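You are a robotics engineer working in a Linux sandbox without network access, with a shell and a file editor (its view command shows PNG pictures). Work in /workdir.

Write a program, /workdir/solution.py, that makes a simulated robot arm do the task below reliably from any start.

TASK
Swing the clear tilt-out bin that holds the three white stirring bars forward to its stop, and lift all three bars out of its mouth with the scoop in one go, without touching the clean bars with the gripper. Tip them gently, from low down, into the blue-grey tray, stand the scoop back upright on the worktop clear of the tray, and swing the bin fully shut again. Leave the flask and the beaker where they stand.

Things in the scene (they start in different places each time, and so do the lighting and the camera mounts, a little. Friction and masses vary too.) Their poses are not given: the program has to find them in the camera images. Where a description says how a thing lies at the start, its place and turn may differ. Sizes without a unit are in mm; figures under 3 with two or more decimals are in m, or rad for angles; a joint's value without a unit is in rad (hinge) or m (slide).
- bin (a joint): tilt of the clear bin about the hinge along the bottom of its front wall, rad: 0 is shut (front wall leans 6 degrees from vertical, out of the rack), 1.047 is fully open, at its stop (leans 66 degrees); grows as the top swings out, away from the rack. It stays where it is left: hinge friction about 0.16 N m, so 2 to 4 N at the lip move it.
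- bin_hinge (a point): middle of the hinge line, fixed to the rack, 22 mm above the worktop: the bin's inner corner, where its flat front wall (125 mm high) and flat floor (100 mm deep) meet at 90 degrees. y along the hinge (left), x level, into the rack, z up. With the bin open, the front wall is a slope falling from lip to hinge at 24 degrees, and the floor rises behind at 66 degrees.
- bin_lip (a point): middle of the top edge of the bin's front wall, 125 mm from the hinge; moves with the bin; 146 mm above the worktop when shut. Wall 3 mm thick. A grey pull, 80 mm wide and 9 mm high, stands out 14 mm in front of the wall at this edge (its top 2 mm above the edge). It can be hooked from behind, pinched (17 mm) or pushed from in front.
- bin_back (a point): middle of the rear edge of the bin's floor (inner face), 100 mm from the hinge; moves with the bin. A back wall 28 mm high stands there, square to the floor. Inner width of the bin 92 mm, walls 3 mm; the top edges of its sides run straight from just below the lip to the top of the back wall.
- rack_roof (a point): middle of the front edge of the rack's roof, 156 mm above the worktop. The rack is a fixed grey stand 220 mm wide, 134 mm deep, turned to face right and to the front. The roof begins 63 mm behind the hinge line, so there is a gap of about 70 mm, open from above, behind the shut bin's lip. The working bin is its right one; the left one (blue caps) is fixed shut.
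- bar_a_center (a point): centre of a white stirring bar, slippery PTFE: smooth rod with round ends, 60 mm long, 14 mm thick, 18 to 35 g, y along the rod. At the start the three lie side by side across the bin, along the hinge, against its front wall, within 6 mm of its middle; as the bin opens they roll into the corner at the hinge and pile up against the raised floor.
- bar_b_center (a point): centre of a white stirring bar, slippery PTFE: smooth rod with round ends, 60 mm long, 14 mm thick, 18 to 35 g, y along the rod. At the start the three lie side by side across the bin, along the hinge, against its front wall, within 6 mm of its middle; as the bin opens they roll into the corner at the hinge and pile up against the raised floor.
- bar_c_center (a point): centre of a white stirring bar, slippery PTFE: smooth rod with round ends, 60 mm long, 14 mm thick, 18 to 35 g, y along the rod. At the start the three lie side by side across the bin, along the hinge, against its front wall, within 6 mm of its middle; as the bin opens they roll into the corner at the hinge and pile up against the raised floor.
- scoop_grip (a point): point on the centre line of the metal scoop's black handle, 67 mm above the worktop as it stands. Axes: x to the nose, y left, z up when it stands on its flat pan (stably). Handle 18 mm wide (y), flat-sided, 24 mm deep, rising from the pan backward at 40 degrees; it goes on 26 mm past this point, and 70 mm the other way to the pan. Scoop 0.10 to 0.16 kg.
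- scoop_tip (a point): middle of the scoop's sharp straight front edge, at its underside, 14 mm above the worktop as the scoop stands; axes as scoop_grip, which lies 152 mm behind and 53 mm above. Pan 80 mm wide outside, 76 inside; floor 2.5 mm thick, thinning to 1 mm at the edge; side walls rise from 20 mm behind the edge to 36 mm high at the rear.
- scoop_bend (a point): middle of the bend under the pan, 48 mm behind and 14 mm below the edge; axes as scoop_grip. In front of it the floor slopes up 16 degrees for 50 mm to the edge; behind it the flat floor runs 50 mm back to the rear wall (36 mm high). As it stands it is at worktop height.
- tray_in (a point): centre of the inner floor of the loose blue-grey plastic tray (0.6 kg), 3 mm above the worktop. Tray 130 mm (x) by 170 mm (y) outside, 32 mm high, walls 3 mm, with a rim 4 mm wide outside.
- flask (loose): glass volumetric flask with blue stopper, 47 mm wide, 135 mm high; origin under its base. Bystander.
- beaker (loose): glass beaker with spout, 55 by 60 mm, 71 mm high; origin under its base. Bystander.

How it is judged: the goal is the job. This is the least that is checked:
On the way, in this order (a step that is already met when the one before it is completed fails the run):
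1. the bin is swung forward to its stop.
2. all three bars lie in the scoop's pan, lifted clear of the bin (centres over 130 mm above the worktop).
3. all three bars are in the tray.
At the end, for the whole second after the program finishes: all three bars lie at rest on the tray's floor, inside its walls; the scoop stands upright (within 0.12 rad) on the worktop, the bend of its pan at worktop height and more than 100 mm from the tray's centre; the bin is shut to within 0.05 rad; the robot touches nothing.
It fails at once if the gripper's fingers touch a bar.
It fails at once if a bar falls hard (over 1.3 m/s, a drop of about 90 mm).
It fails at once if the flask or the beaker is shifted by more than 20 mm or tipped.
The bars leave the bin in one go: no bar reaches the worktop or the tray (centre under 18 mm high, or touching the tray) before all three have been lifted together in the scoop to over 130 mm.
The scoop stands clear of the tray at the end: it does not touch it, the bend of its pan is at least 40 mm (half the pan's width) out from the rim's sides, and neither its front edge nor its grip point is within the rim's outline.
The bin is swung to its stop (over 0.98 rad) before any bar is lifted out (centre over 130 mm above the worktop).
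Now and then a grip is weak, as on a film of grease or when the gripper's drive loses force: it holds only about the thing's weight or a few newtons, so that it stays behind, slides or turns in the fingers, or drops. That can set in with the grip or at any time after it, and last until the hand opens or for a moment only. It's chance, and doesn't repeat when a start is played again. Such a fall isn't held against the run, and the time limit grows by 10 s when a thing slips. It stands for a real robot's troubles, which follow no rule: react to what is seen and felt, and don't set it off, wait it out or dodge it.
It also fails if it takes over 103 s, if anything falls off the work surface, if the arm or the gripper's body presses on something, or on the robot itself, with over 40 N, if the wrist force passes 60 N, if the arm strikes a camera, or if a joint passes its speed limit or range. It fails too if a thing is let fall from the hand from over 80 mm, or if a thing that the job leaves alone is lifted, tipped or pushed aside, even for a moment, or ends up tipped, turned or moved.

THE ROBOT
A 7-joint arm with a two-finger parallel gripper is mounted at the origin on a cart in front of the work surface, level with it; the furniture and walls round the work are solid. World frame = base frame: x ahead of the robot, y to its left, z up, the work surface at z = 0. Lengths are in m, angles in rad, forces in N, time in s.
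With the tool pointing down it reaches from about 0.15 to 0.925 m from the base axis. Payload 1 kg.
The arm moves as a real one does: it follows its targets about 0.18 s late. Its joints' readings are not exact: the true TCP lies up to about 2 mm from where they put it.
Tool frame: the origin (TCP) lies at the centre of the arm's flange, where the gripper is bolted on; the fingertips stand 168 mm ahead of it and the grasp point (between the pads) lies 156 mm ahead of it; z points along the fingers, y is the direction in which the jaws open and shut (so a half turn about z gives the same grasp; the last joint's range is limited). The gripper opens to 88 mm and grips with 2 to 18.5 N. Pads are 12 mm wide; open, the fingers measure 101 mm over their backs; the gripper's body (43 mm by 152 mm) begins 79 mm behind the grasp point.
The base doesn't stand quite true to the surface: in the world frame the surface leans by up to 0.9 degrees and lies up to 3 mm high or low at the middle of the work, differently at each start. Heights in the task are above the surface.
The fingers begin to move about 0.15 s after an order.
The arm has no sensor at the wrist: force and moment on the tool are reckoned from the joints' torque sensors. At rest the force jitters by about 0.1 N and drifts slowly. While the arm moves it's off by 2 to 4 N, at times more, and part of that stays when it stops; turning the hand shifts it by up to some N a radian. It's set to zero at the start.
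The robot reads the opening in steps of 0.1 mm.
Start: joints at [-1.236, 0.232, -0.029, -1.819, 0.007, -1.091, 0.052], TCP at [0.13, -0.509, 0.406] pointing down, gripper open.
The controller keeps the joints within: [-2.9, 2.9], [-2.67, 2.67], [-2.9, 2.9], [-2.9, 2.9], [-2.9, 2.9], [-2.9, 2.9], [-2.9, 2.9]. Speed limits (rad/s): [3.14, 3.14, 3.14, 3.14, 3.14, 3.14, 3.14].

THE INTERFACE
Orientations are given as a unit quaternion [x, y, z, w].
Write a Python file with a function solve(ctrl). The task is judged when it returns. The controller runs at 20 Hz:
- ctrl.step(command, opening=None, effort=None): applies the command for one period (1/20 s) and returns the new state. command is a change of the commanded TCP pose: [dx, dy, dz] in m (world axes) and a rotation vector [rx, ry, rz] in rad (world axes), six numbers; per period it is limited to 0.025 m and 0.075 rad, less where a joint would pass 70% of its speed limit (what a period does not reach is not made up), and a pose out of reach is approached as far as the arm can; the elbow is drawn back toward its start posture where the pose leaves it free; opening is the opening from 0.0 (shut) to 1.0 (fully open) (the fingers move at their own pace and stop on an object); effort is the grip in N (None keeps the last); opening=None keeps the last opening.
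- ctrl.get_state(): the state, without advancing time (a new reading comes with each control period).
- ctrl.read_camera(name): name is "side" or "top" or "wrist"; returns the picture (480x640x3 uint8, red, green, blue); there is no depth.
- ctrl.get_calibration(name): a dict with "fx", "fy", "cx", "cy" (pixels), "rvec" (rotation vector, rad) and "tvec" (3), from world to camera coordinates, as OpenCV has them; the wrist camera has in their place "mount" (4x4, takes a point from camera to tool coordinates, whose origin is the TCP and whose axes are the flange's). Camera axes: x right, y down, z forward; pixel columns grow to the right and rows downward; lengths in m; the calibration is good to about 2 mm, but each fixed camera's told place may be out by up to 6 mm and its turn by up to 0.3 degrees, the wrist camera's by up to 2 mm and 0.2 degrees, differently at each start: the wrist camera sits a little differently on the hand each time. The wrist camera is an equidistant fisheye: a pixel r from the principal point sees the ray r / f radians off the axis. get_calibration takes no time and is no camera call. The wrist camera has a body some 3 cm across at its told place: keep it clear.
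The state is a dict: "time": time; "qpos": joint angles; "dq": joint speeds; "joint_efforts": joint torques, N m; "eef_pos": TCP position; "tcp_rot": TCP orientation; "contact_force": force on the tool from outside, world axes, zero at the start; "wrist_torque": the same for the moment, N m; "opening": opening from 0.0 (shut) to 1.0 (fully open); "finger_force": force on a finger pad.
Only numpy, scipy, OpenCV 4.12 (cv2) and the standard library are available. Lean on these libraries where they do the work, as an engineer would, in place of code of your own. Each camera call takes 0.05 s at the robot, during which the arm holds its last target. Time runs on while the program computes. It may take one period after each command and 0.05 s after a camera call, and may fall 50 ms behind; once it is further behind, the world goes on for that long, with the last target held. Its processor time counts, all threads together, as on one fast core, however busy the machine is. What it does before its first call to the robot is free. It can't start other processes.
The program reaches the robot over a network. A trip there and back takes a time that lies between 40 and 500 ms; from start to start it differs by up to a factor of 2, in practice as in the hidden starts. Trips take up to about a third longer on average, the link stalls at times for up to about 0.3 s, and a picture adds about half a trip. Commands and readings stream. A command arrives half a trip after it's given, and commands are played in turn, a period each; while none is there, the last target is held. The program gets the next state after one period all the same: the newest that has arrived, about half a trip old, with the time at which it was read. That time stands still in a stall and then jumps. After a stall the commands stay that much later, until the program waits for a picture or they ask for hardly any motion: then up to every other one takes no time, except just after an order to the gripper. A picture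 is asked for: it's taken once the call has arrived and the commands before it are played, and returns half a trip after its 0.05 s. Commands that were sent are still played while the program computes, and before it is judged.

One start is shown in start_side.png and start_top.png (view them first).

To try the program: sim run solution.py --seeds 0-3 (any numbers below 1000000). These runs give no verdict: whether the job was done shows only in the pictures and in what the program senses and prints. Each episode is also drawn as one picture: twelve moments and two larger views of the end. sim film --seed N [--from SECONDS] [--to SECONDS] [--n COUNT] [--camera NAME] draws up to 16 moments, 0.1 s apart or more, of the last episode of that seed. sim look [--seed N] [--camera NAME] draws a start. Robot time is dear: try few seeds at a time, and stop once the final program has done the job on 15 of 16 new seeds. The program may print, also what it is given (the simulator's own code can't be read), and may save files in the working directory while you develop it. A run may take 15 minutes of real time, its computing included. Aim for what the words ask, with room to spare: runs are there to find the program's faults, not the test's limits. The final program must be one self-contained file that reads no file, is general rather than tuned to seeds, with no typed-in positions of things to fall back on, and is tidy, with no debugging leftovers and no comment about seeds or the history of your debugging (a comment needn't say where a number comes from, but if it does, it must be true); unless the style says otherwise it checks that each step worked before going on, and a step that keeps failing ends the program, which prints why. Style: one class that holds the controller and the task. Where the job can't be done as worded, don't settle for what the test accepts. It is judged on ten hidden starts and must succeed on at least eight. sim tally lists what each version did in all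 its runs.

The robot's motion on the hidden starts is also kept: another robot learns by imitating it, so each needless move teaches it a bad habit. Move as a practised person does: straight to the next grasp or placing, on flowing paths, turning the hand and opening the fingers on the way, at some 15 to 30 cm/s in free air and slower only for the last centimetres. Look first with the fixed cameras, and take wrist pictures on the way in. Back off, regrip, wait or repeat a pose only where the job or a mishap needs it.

View /workdir/start_side.png

View /workdir/start_top.png

```bash
cd /workdir; ls -la; sim --help; sim run --help; sim look --help; sim film --help; nproc; python3 -V; python3 -c "import matplotlib"
```

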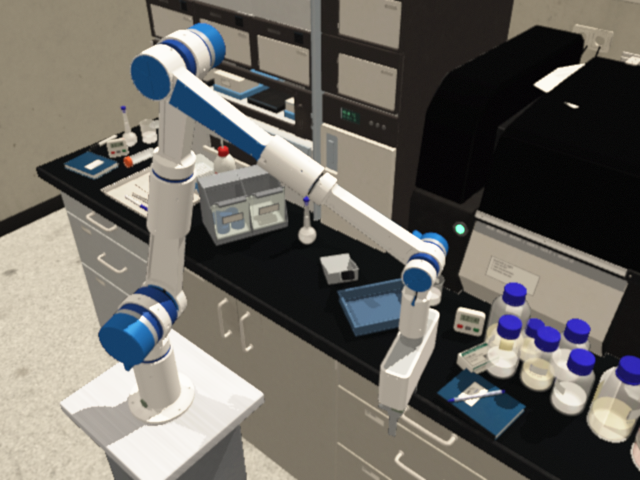

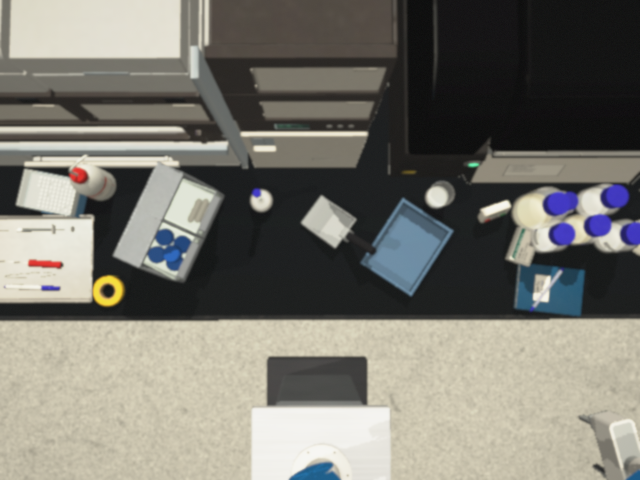

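```text
total 748
drwxr-xr-x  3 agent agent   4096 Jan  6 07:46 .
drwxr-xr-x 23 root  root    4096 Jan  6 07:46 ..
drwxr-xr-x  2 agent agent   4096 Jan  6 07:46 pics
-rw-r--r--  1 agent agent 415831 Jan  1  1970 start_side.png
-rw-r--r--  1 agent agent 335384 Jan  1  1970 start_top.png
usage: sim [-h] {run,look,film,tally} ...

positional arguments:
  {run,look,film,tally}

options:
  -h, --help            show this help message and exit
usage: sim run [-h] [--seeds SEEDS] [--film] program

positional arguments:
  program

options:
  -h, --help     show this help message and exit
  --seeds SEEDS
  --film
usage: sim look [-h] [--seed SEED] [--camera CAMERA]

options:
  -h, --help       show this help message and exit
  --seed SEED
  --camera CAMERA
usage: sim film [-h] [--seed SEED] [--from START] [--to STOP] [--n N]
                [--camera CAMERA]

options:
  -h, --help       show this help message and exit
  --seed SEED
  --from START
  --to STOP
  --n N
  --camera CAMERA
4
Python 3.13.15
Traceback (most recent call last):
  File "<string>", line 1, in <module>
    import matplotlib
ModuleNotFoundError: No module named 'matplotlib'
```

```bash
cd /workdir; for s in 0 1 2 3 4 5; do sim look --seed $s --camera top; done; sim look --seed 0 --camera wrist; sim look --seed 0; ls pics; sim tally
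```

```text
picture: /workdir/pics/look_1.png
picture: /workdir/pics/look_2.png
picture: /workdir/pics/look_3.png
picture: /workdir/pics/look_4.png
picture: /workdir/pics/look_5.png
picture: /workdir/pics/look_6.png
picture: /workdir/pics/look_7.png
picture: /workdir/pics/look_8.png
look_1.png
look_2.png
look_3.png
look_4.png
look_5.png
look_6.png
look_7.png
look_8.png
no runs yet
```

```bash
cd /workdir; python3 -c "
import cv2,numpy as np
im=[cv2.imread(f'pics/look_{i}.png') for i in range(1,9)]
print([i.shape for i in im])
cv2.imwrite('m.png',np.vstack([np.hstack(im[0:2]),np.hstack(im[2:4]),np.hstack(im[4:6])]))
"
```

View /workdir/m.png

View /workdir/pics/look_7.png

View /workdir/pics/look_8.png

```text
[(480, 640, 3), (480, 640, 3), (480, 640, 3), (480, 640, 3), (480, 640, 3), (480, 640, 3), (480, 640, 3), (480, 640, 3)]
```

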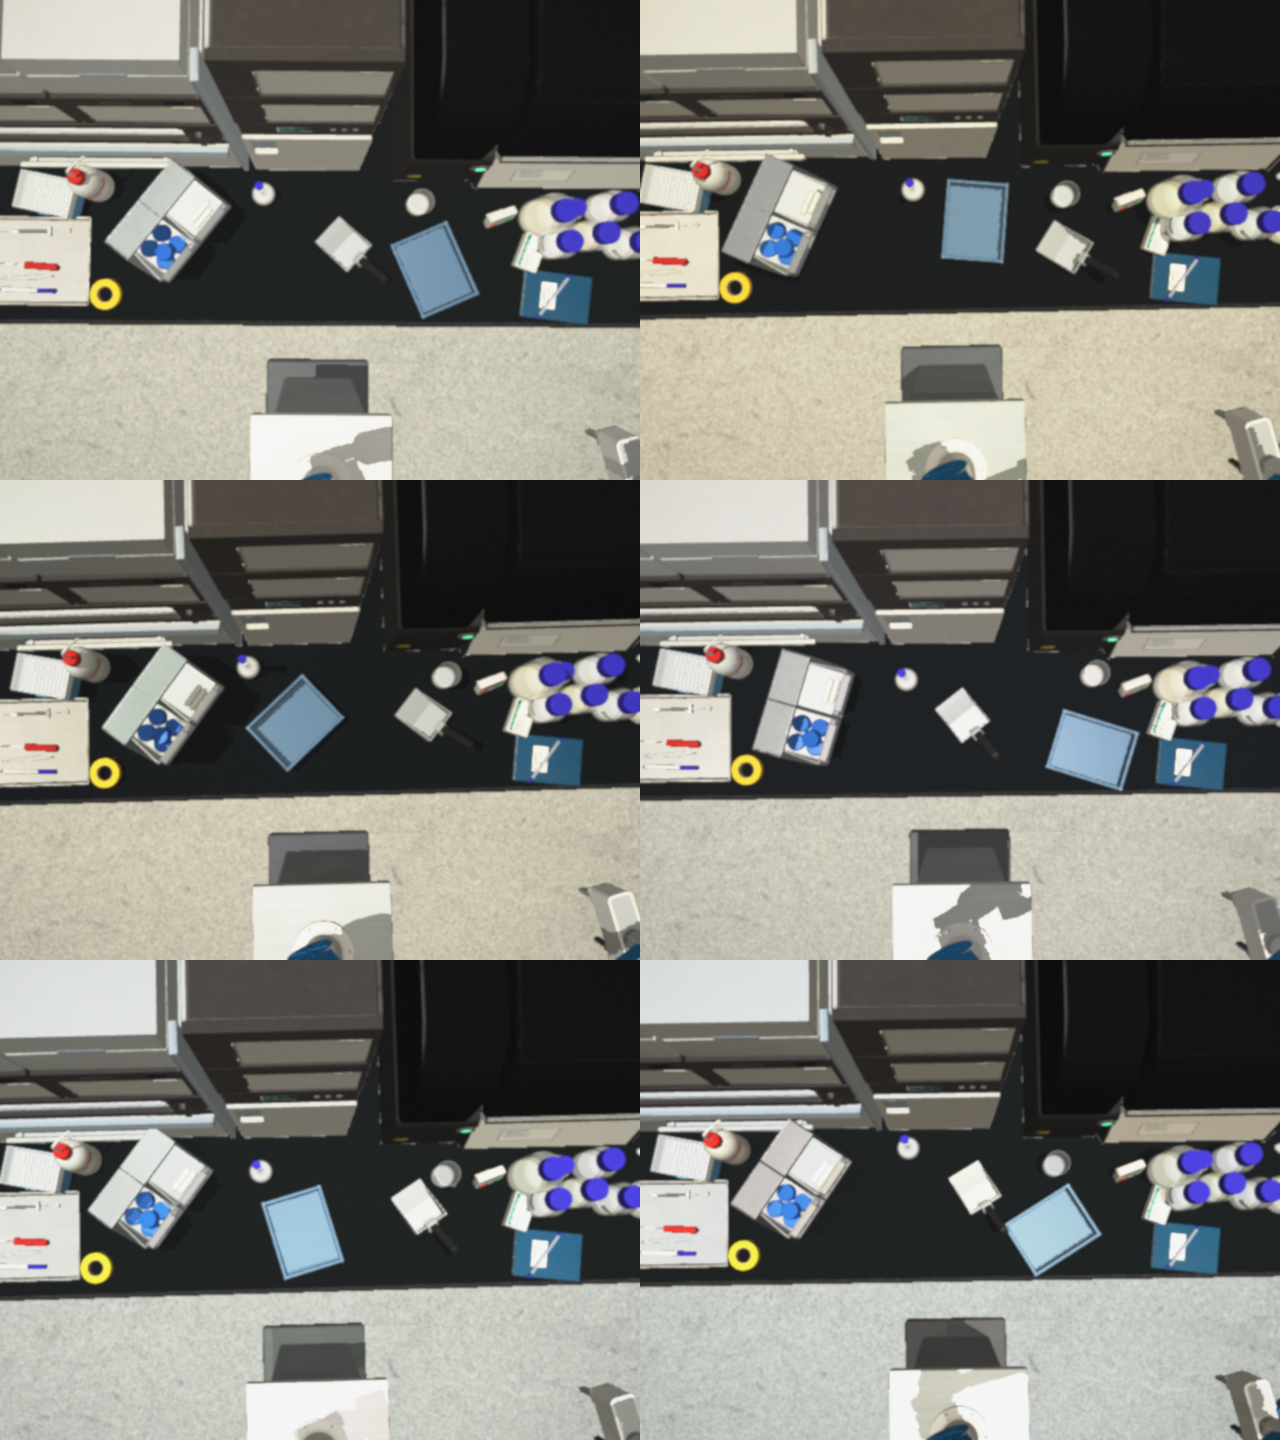

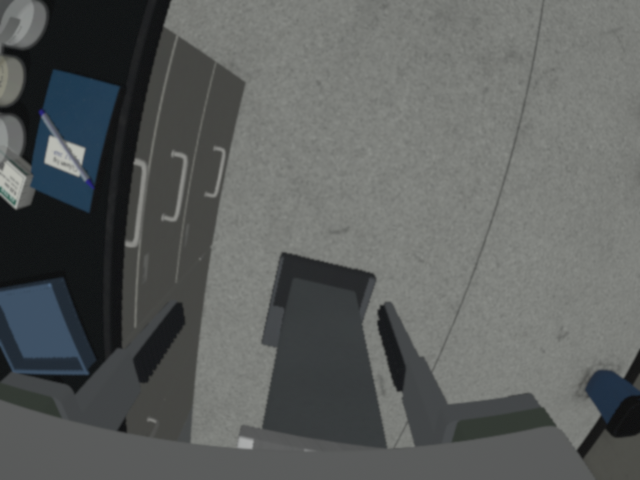

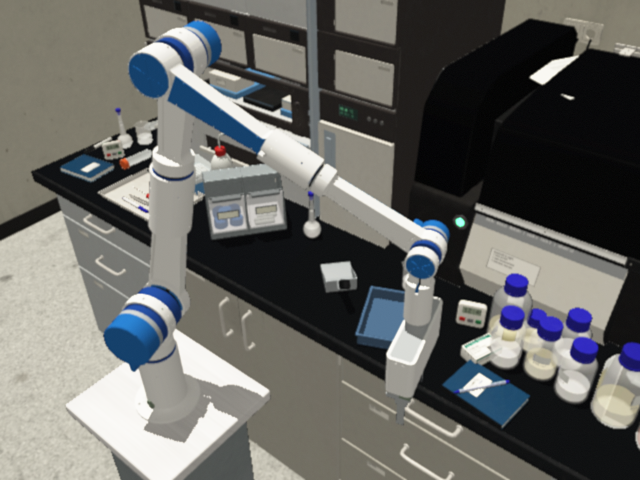

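```bash
cd /workdir; mkdir -p d; cat > p0.py <<'E'
import numpy as np, pickle, time, os
def solve(ctrl):
    d={n:(ctrl.read_camera(n),ctrl.get_calibration(n)) for n in ('top','side')}
    d['wc']=ctrl.get_calibration('wrist'); d['s']=ctrl.get_state()
    k=len([f for f in os.listdir('/workdir/d') if f.startswith('s')])
    name='/workdir/d/s_%.6f.pkl'%abs(d['top'][1]['tvec'][0])
    pickle.dump(d,open(name,'wb'))
    print(name,d['top'][1],d['side'][1],d['wc'],d['s'])
E
sim run p0.py --seeds 0-1; ls d
```

```text
seed 0: ran (1.78 s)
  peaks (forces smoothed over 0.04 s; joint_speed as a share of its limit): {'wrist_N': 0.01, 'joint_speed': 0.0}
  printed:
    /workdir/d/s_0.023912.pkl {'fx': 621.875350367883, 'fy': 621.875350367883, 'cx': 311.18581516282467, 'cy': 238.72186475959924, 'rvec': array([ 2.1902069 , -2.18477956,  0.05838477]), 'tvec': array([0.02391185, 0.55152749, 1.39891525])} {'fx': 626.1926745739644, 'fy': 626.1926745739644, 'cx': 323.33598267519585, 'cy': 237.8251297212875, 'rvec': array([ 2.00825775, -0.98153738,  0.46902891]), 'tvec': array([-0.3287334 ,  0.33989419,  1.34267449])} {'fx': 371.64829954431775, 'fy': 371.64829954431775, 'cx': 321.53124683315633, 'cy': 241.61918301557768, 'mount': array([[ 4.38470637e-04, -9.58697681e-01, -2.84426730e-01,
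             7.60670495e-02],
           [ 9.99999468e-01,  1.54674207e-04,  1.02024377e-03,
             2.12445305e-02],
           [-9.34111857e-04, -2.84427026e-01,  9.58697238e-01,
             1.95595112e-02],
           [ 0.00000000e+00,  0.00000000e+00,  0.00000000e+00,
             1.00000000e+00]])} {'time': 0.4083, 'qpos': array([-1.23652472,  0.23211436, -0.02861231, -1.81938438,  0.00757334,
           -1.09100565,  0.05211396]), 'dq': array([ 4.61368307e-04, -9.57676942e-04, -5.24442004e-05,  3.31014942e-04,
            7.52069716e-05, -5.67633872e-04,  3.02857809e-04]), 'joint_efforts': array([ 2.44174959e-02, -1.07764402e+01, -3.41733350e-01,  6.52251026e+00,
           -2.30912005e-01, -6.49543090e-02, -8.61494855e-03]), 'eef_pos': array([ 0.13038411, -0.50865558,  0.4056837 ]), 'tcp_rot': array([ 7.89996670e-01, -6.13110995e-01, -2.93584999e-04, -2.86133992e-04]), 'contact_force': array([-0.06721609, -0.26889799,  0.05376585]), 'wrist_torque': array([-0.04231478,  0.0031495 , -0.00968673]), 'finger_force': 0.0, 'opening': 1.0006695415342715}
seed 1: ran (1.67 s)
  peaks (forces smoothed over 0.04 s; joint_speed as a share of its limit): {'wrist_N': 0.01, 'joint_speed': 0.0}
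  printed:
    /workdir/d/s_0.017267.pkl {'fx': 621.875350367883, 'fy': 621.875350367883, 'cx': 311.18581516282467, 'cy': 238.72186475959924, 'rvec': array([ 2.19183896, -2.23421438,  0.03398244]), 'tvec': array([0.01726667, 0.51635306, 1.41141328])} {'fx': 626.1926745739644, 'fy': 626.1926745739644, 'cx': 323.33598267519585, 'cy': 237.8251297212875, 'rvec': array([ 2.05342753, -0.9878657 ,  0.46039389]), 'tvec': array([-0.34238779,  0.33038874,  1.35400875])} {'fx': 371.64829954431775, 'fy': 371.64829954431775, 'cx': 321.53124683315633, 'cy': 241.61918301557768, 'mount': array([[ 4.38470637e-04, -9.58697681e-01, -2.84426730e-01,
             7.60668753e-02],
           [ 9.99999468e-01,  1.54674207e-04,  1.02024377e-03,
             2.12454832e-02],
           [-9.34111857e-04, -2.84427026e-01,  9.58697238e-01,
             1.95615212e-02],
           [ 0.00000000e+00,  0.00000000e+00,  0.00000000e+00,
             1.00000000e+00]])} {'time': 0.3333, 'qpos': array([-1.23650857,  0.23146055, -0.02868535, -1.81941225,  0.00762486,
           -1.09093714,  0.05209231]), 'dq': array([ 2.32834794e-05,  2.81770826e-04,  7.49950753e-04,  4.31204595e-04,
           -1.62956916e-05,  1.47650315e-04,  6.02427993e-04]), 'joint_efforts': array([ 9.53481968e-02, -1.31997213e+01, -2.98334766e-01,  6.64222718e+00,
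           -2.16278425e-01,  4.69898468e-02, -6.46810013e-04]), 'eef_pos': array([ 0.13032422, -0.50854529,  0.40601467]), 'tcp_rot': array([ 7.89979189e-01, -6.13133648e-01,  5.61956872e-06, -1.08014052e-04]), 'contact_force': array([-0.02110992,  0.04397062, -0.03905962]), 'wrist_torque': array([-0.00181716, -0.0085154 ,  0.00357872]), 'finger_force': 0.0, 'opening': 1.0006695415342715}
2 run
s_0.017267.pkl
s_0.023912.pkl
```

```bash
cd /workdir; cat > u.py <<'E'
import numpy as np, cv2, pickle
from scipy.spatial.transform import Rotation as Ro
def ortho(img,c,z,x0=0.33,x1=0.8,y0=-0.5,y1=0.5,r=0.0007):
    xs=np.arange(x1,x0,-r); ys=np.arange(y1,y0,-r)
    X,Y=np.meshgrid(xs,ys,indexing='ij'); P=np.stack([X,Y,X*0+z],-1)
    Q=P@Ro.from_rotvec(c['rvec']).as_matrix().T+c['tvec']
    return cv2.remap(img,(Q[...,0]/Q[...,2]*c['fx']+c['cx']).astype('f4'),(Q[...,1]/Q[...,2]*c['fy']+c['cy']).astype('f4'),cv2.INTER_CUBIC)
E
python3 -c "
from u import *
d=pickle.load(open('d/s_0.023912.pkl','rb'))
for n in ('top','side'):
  c=d[n][1];print(-Ro.from_rotvec(c['rvec']).as_matrix().T@c['tvec'])
o=ortho(*d['top'],0.0)
o=(255*(o/255.)**0.7).astype('u1')
for x in np.arange(.4,.8,.1): cv2.putText(o,'%.1f'%x,(0,int((.8-x)/.0007)),0,.5,(255,0,0));cv2.line(o,(0,int((.8-x)/.0007)),(2000,int((.8-x)/.0007)),(255,0,0))
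for y in np.arange(-.4,.5,.1): cv2.putText(o,'%.1f'%y,(int((.5-y)/.0007),15),0,.5,(255,0,0));cv2.line(o,(int((.5-y)/.0007),0),(int((.5-y)/.0007),2000),(255,0,0))
s=cv2.resize(d['side'][0][140:350,150:490],None,fx=4.2,fy=4.2,interpolation=cv2.INTER_CUBIC)
cv2.imwrite('m.png',np.vstack([o[:,:1428],s])[...,::-1])
"
```

View /workdir/m.png

```text
[0.4662526  0.01544529 1.42971612]
[-0.47240672 -0.83487177  1.05175544]
```

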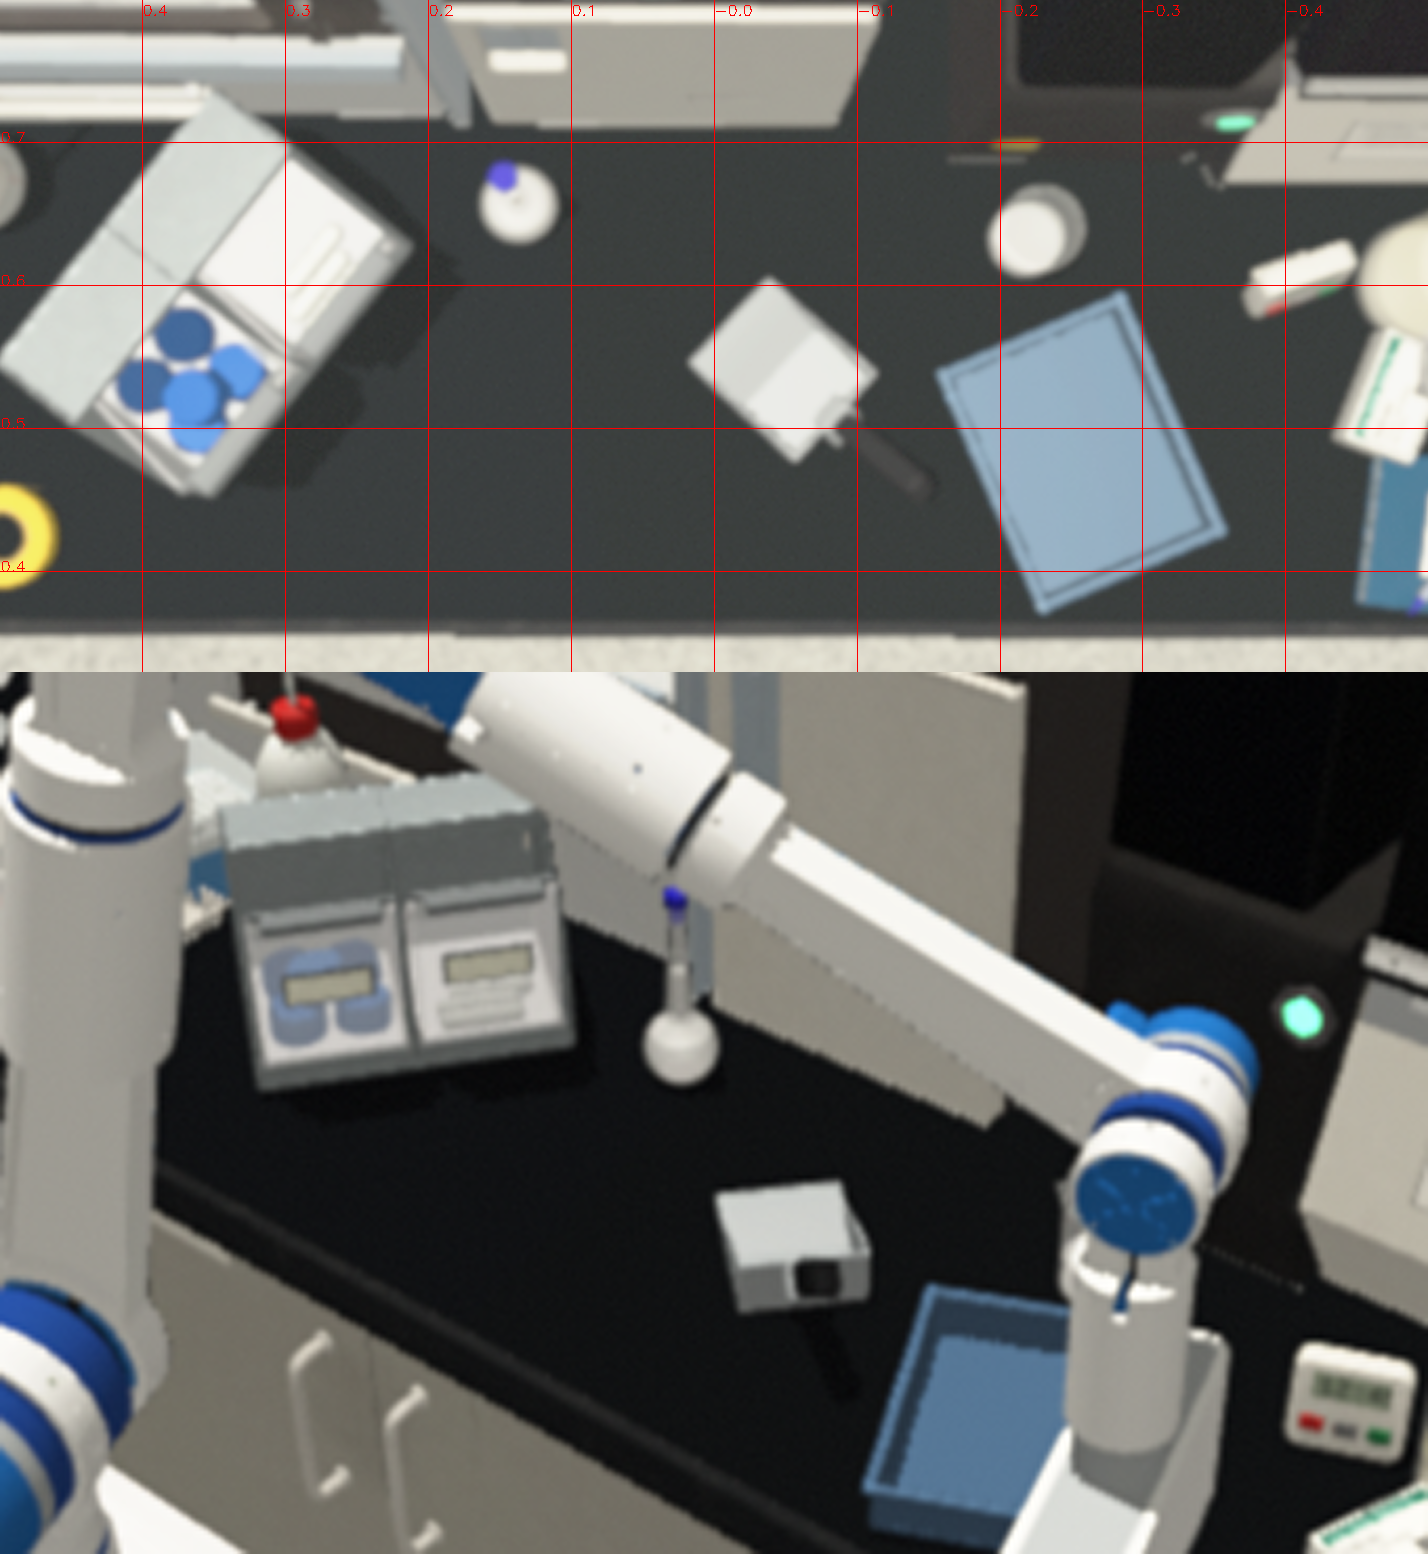

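```bash
cd /workdir; cat > p1.py <<'E'
import numpy as np, pickle
from scipy.spatial.transform import Rotation as Ro
def tool(yaw,a):
    # a: angle of fingers below level, pointing along yaw
    return Ro.from_euler('z',yaw,degrees=True)*Ro.from_euler('y',a-90,degrees=True)*Ro.from_euler('x',180,degrees=True)
def solve(ctrl):
    s=ctrl.get_state(); p=s['eef_pos'].copy(); R=Ro.from_quat(s['tcp_rot']); log=[]; pics=[]
    def go(g,Rn,T,op=None):
        nonlocal p,R
        p1=np.array(g)-Rn.apply([0,0,.156]); p0=p.copy(); R0=R; w=(Rn*R0.inv()).as_rotvec(); n=int(T*20)
        for i in range(1,n+9):
            t=min(i/n,1); u=t*t*(3-2*t)
            pn=p0+(p1-p0)*u; Rk=Ro.from_rotvec(w*u)*R0
            s=ctrl.step(np.r_[pn-p,(Rk*R.inv()).as_rotvec()],opening=op); p=pn;R=Rk
            log.append((s,p.copy(),R.as_quat()))
    def pic():
        t=ctrl.get_state()['time']; im=ctrl.read_camera('wrist'); s=ctrl.get_state(); pics.append((im,s)); print(t,s['time'],s['eef_pos']-p,s['qpos'].round(2),s['contact_force'].round(1))
    go([.42,-.15,.24],tool(20,90),2.5); pic()
    go([.47,-.135,.13],tool(51,65),1.5); pic()
    go([.50,.14,.22],tool(52,75),1.8,0.); pic()
    go([.55,.205,.19],tool(52,90),1.0); pic()
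    go([.585,.25,.18],tool(52,90),.8); pic()
    go([.50,.14,.15],tool(52,65),1.0,.2); pic()
    pickle.dump((log,pics,ctrl.get_calibration('wrist')),open('/workdir/d/p1.pkl','wb'))
E
sim run p1.py --seeds 0; python3 -c "
from u import *
l,p,c=pickle.load(open('d/p1.pkl','rb'))
im=[cv2.resize(x[0],None,fx=1.4,fy=1.4,interpolation=cv2.INTER_CUBIC) for x in p]
cv2.imwrite('m.png',np.vstack([np.hstack(im[0:2]),np.hstack(im[2:4]),np.hstack(im[4:6])])[...,::-1])
"
```

View /workdir/m.png

```text
seed 0: ran (13.91 s)
  peaks (forces smoothed over 0.04 s; joint_speed as a share of its limit): {'wrist_N': 0.41, 'joint_speed': 0.38}
  printed:
    2.8417 3.1167 [-0.00018022 -0.00013684  0.00037416] [-0.5   0.07  0.24 -2.04 -0.02 -1.04 -0.6 ] [-8.2 -6.  -1.2]
    5.0167 5.275 [-2.71362535e-04 -9.06500160e-05  3.61434009e-04] [-0.64  0.28  0.21 -2.11  0.57 -0.73 -1.75] [-8.5 -9.5 -2.8]
    7.4833 7.7417 [-0.00015586 -0.00032471  0.00025359] [ 0.07  0.14  0.2  -2.02  0.18 -0.79 -0.76] [-6.4 -9.2 -3.2]
    9.1417 9.4 [-0.00018111 -0.00031753  0.0005967 ] [ 0.31  0.37  0.13 -1.77 -0.06 -1.   -0.45] [ -8.9 -10.4  -0.2]
    10.6083 10.9 [-0.00012993 -0.00013151  0.0004955 ] [ 0.38  0.47  0.1  -1.64 -0.05 -1.03 -0.41] [-8.3 -9.2  0.3]
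    12.275 12.5417 [0.00027512 0.00048197 0.00033176] [ 0.03  0.21  0.17 -2.15  0.53 -0.51 -1.15] [-7.6 -7.8 -3. ]
seed 0 drawn, picture: /workdir/pics/film_3_0.png
1 run
```

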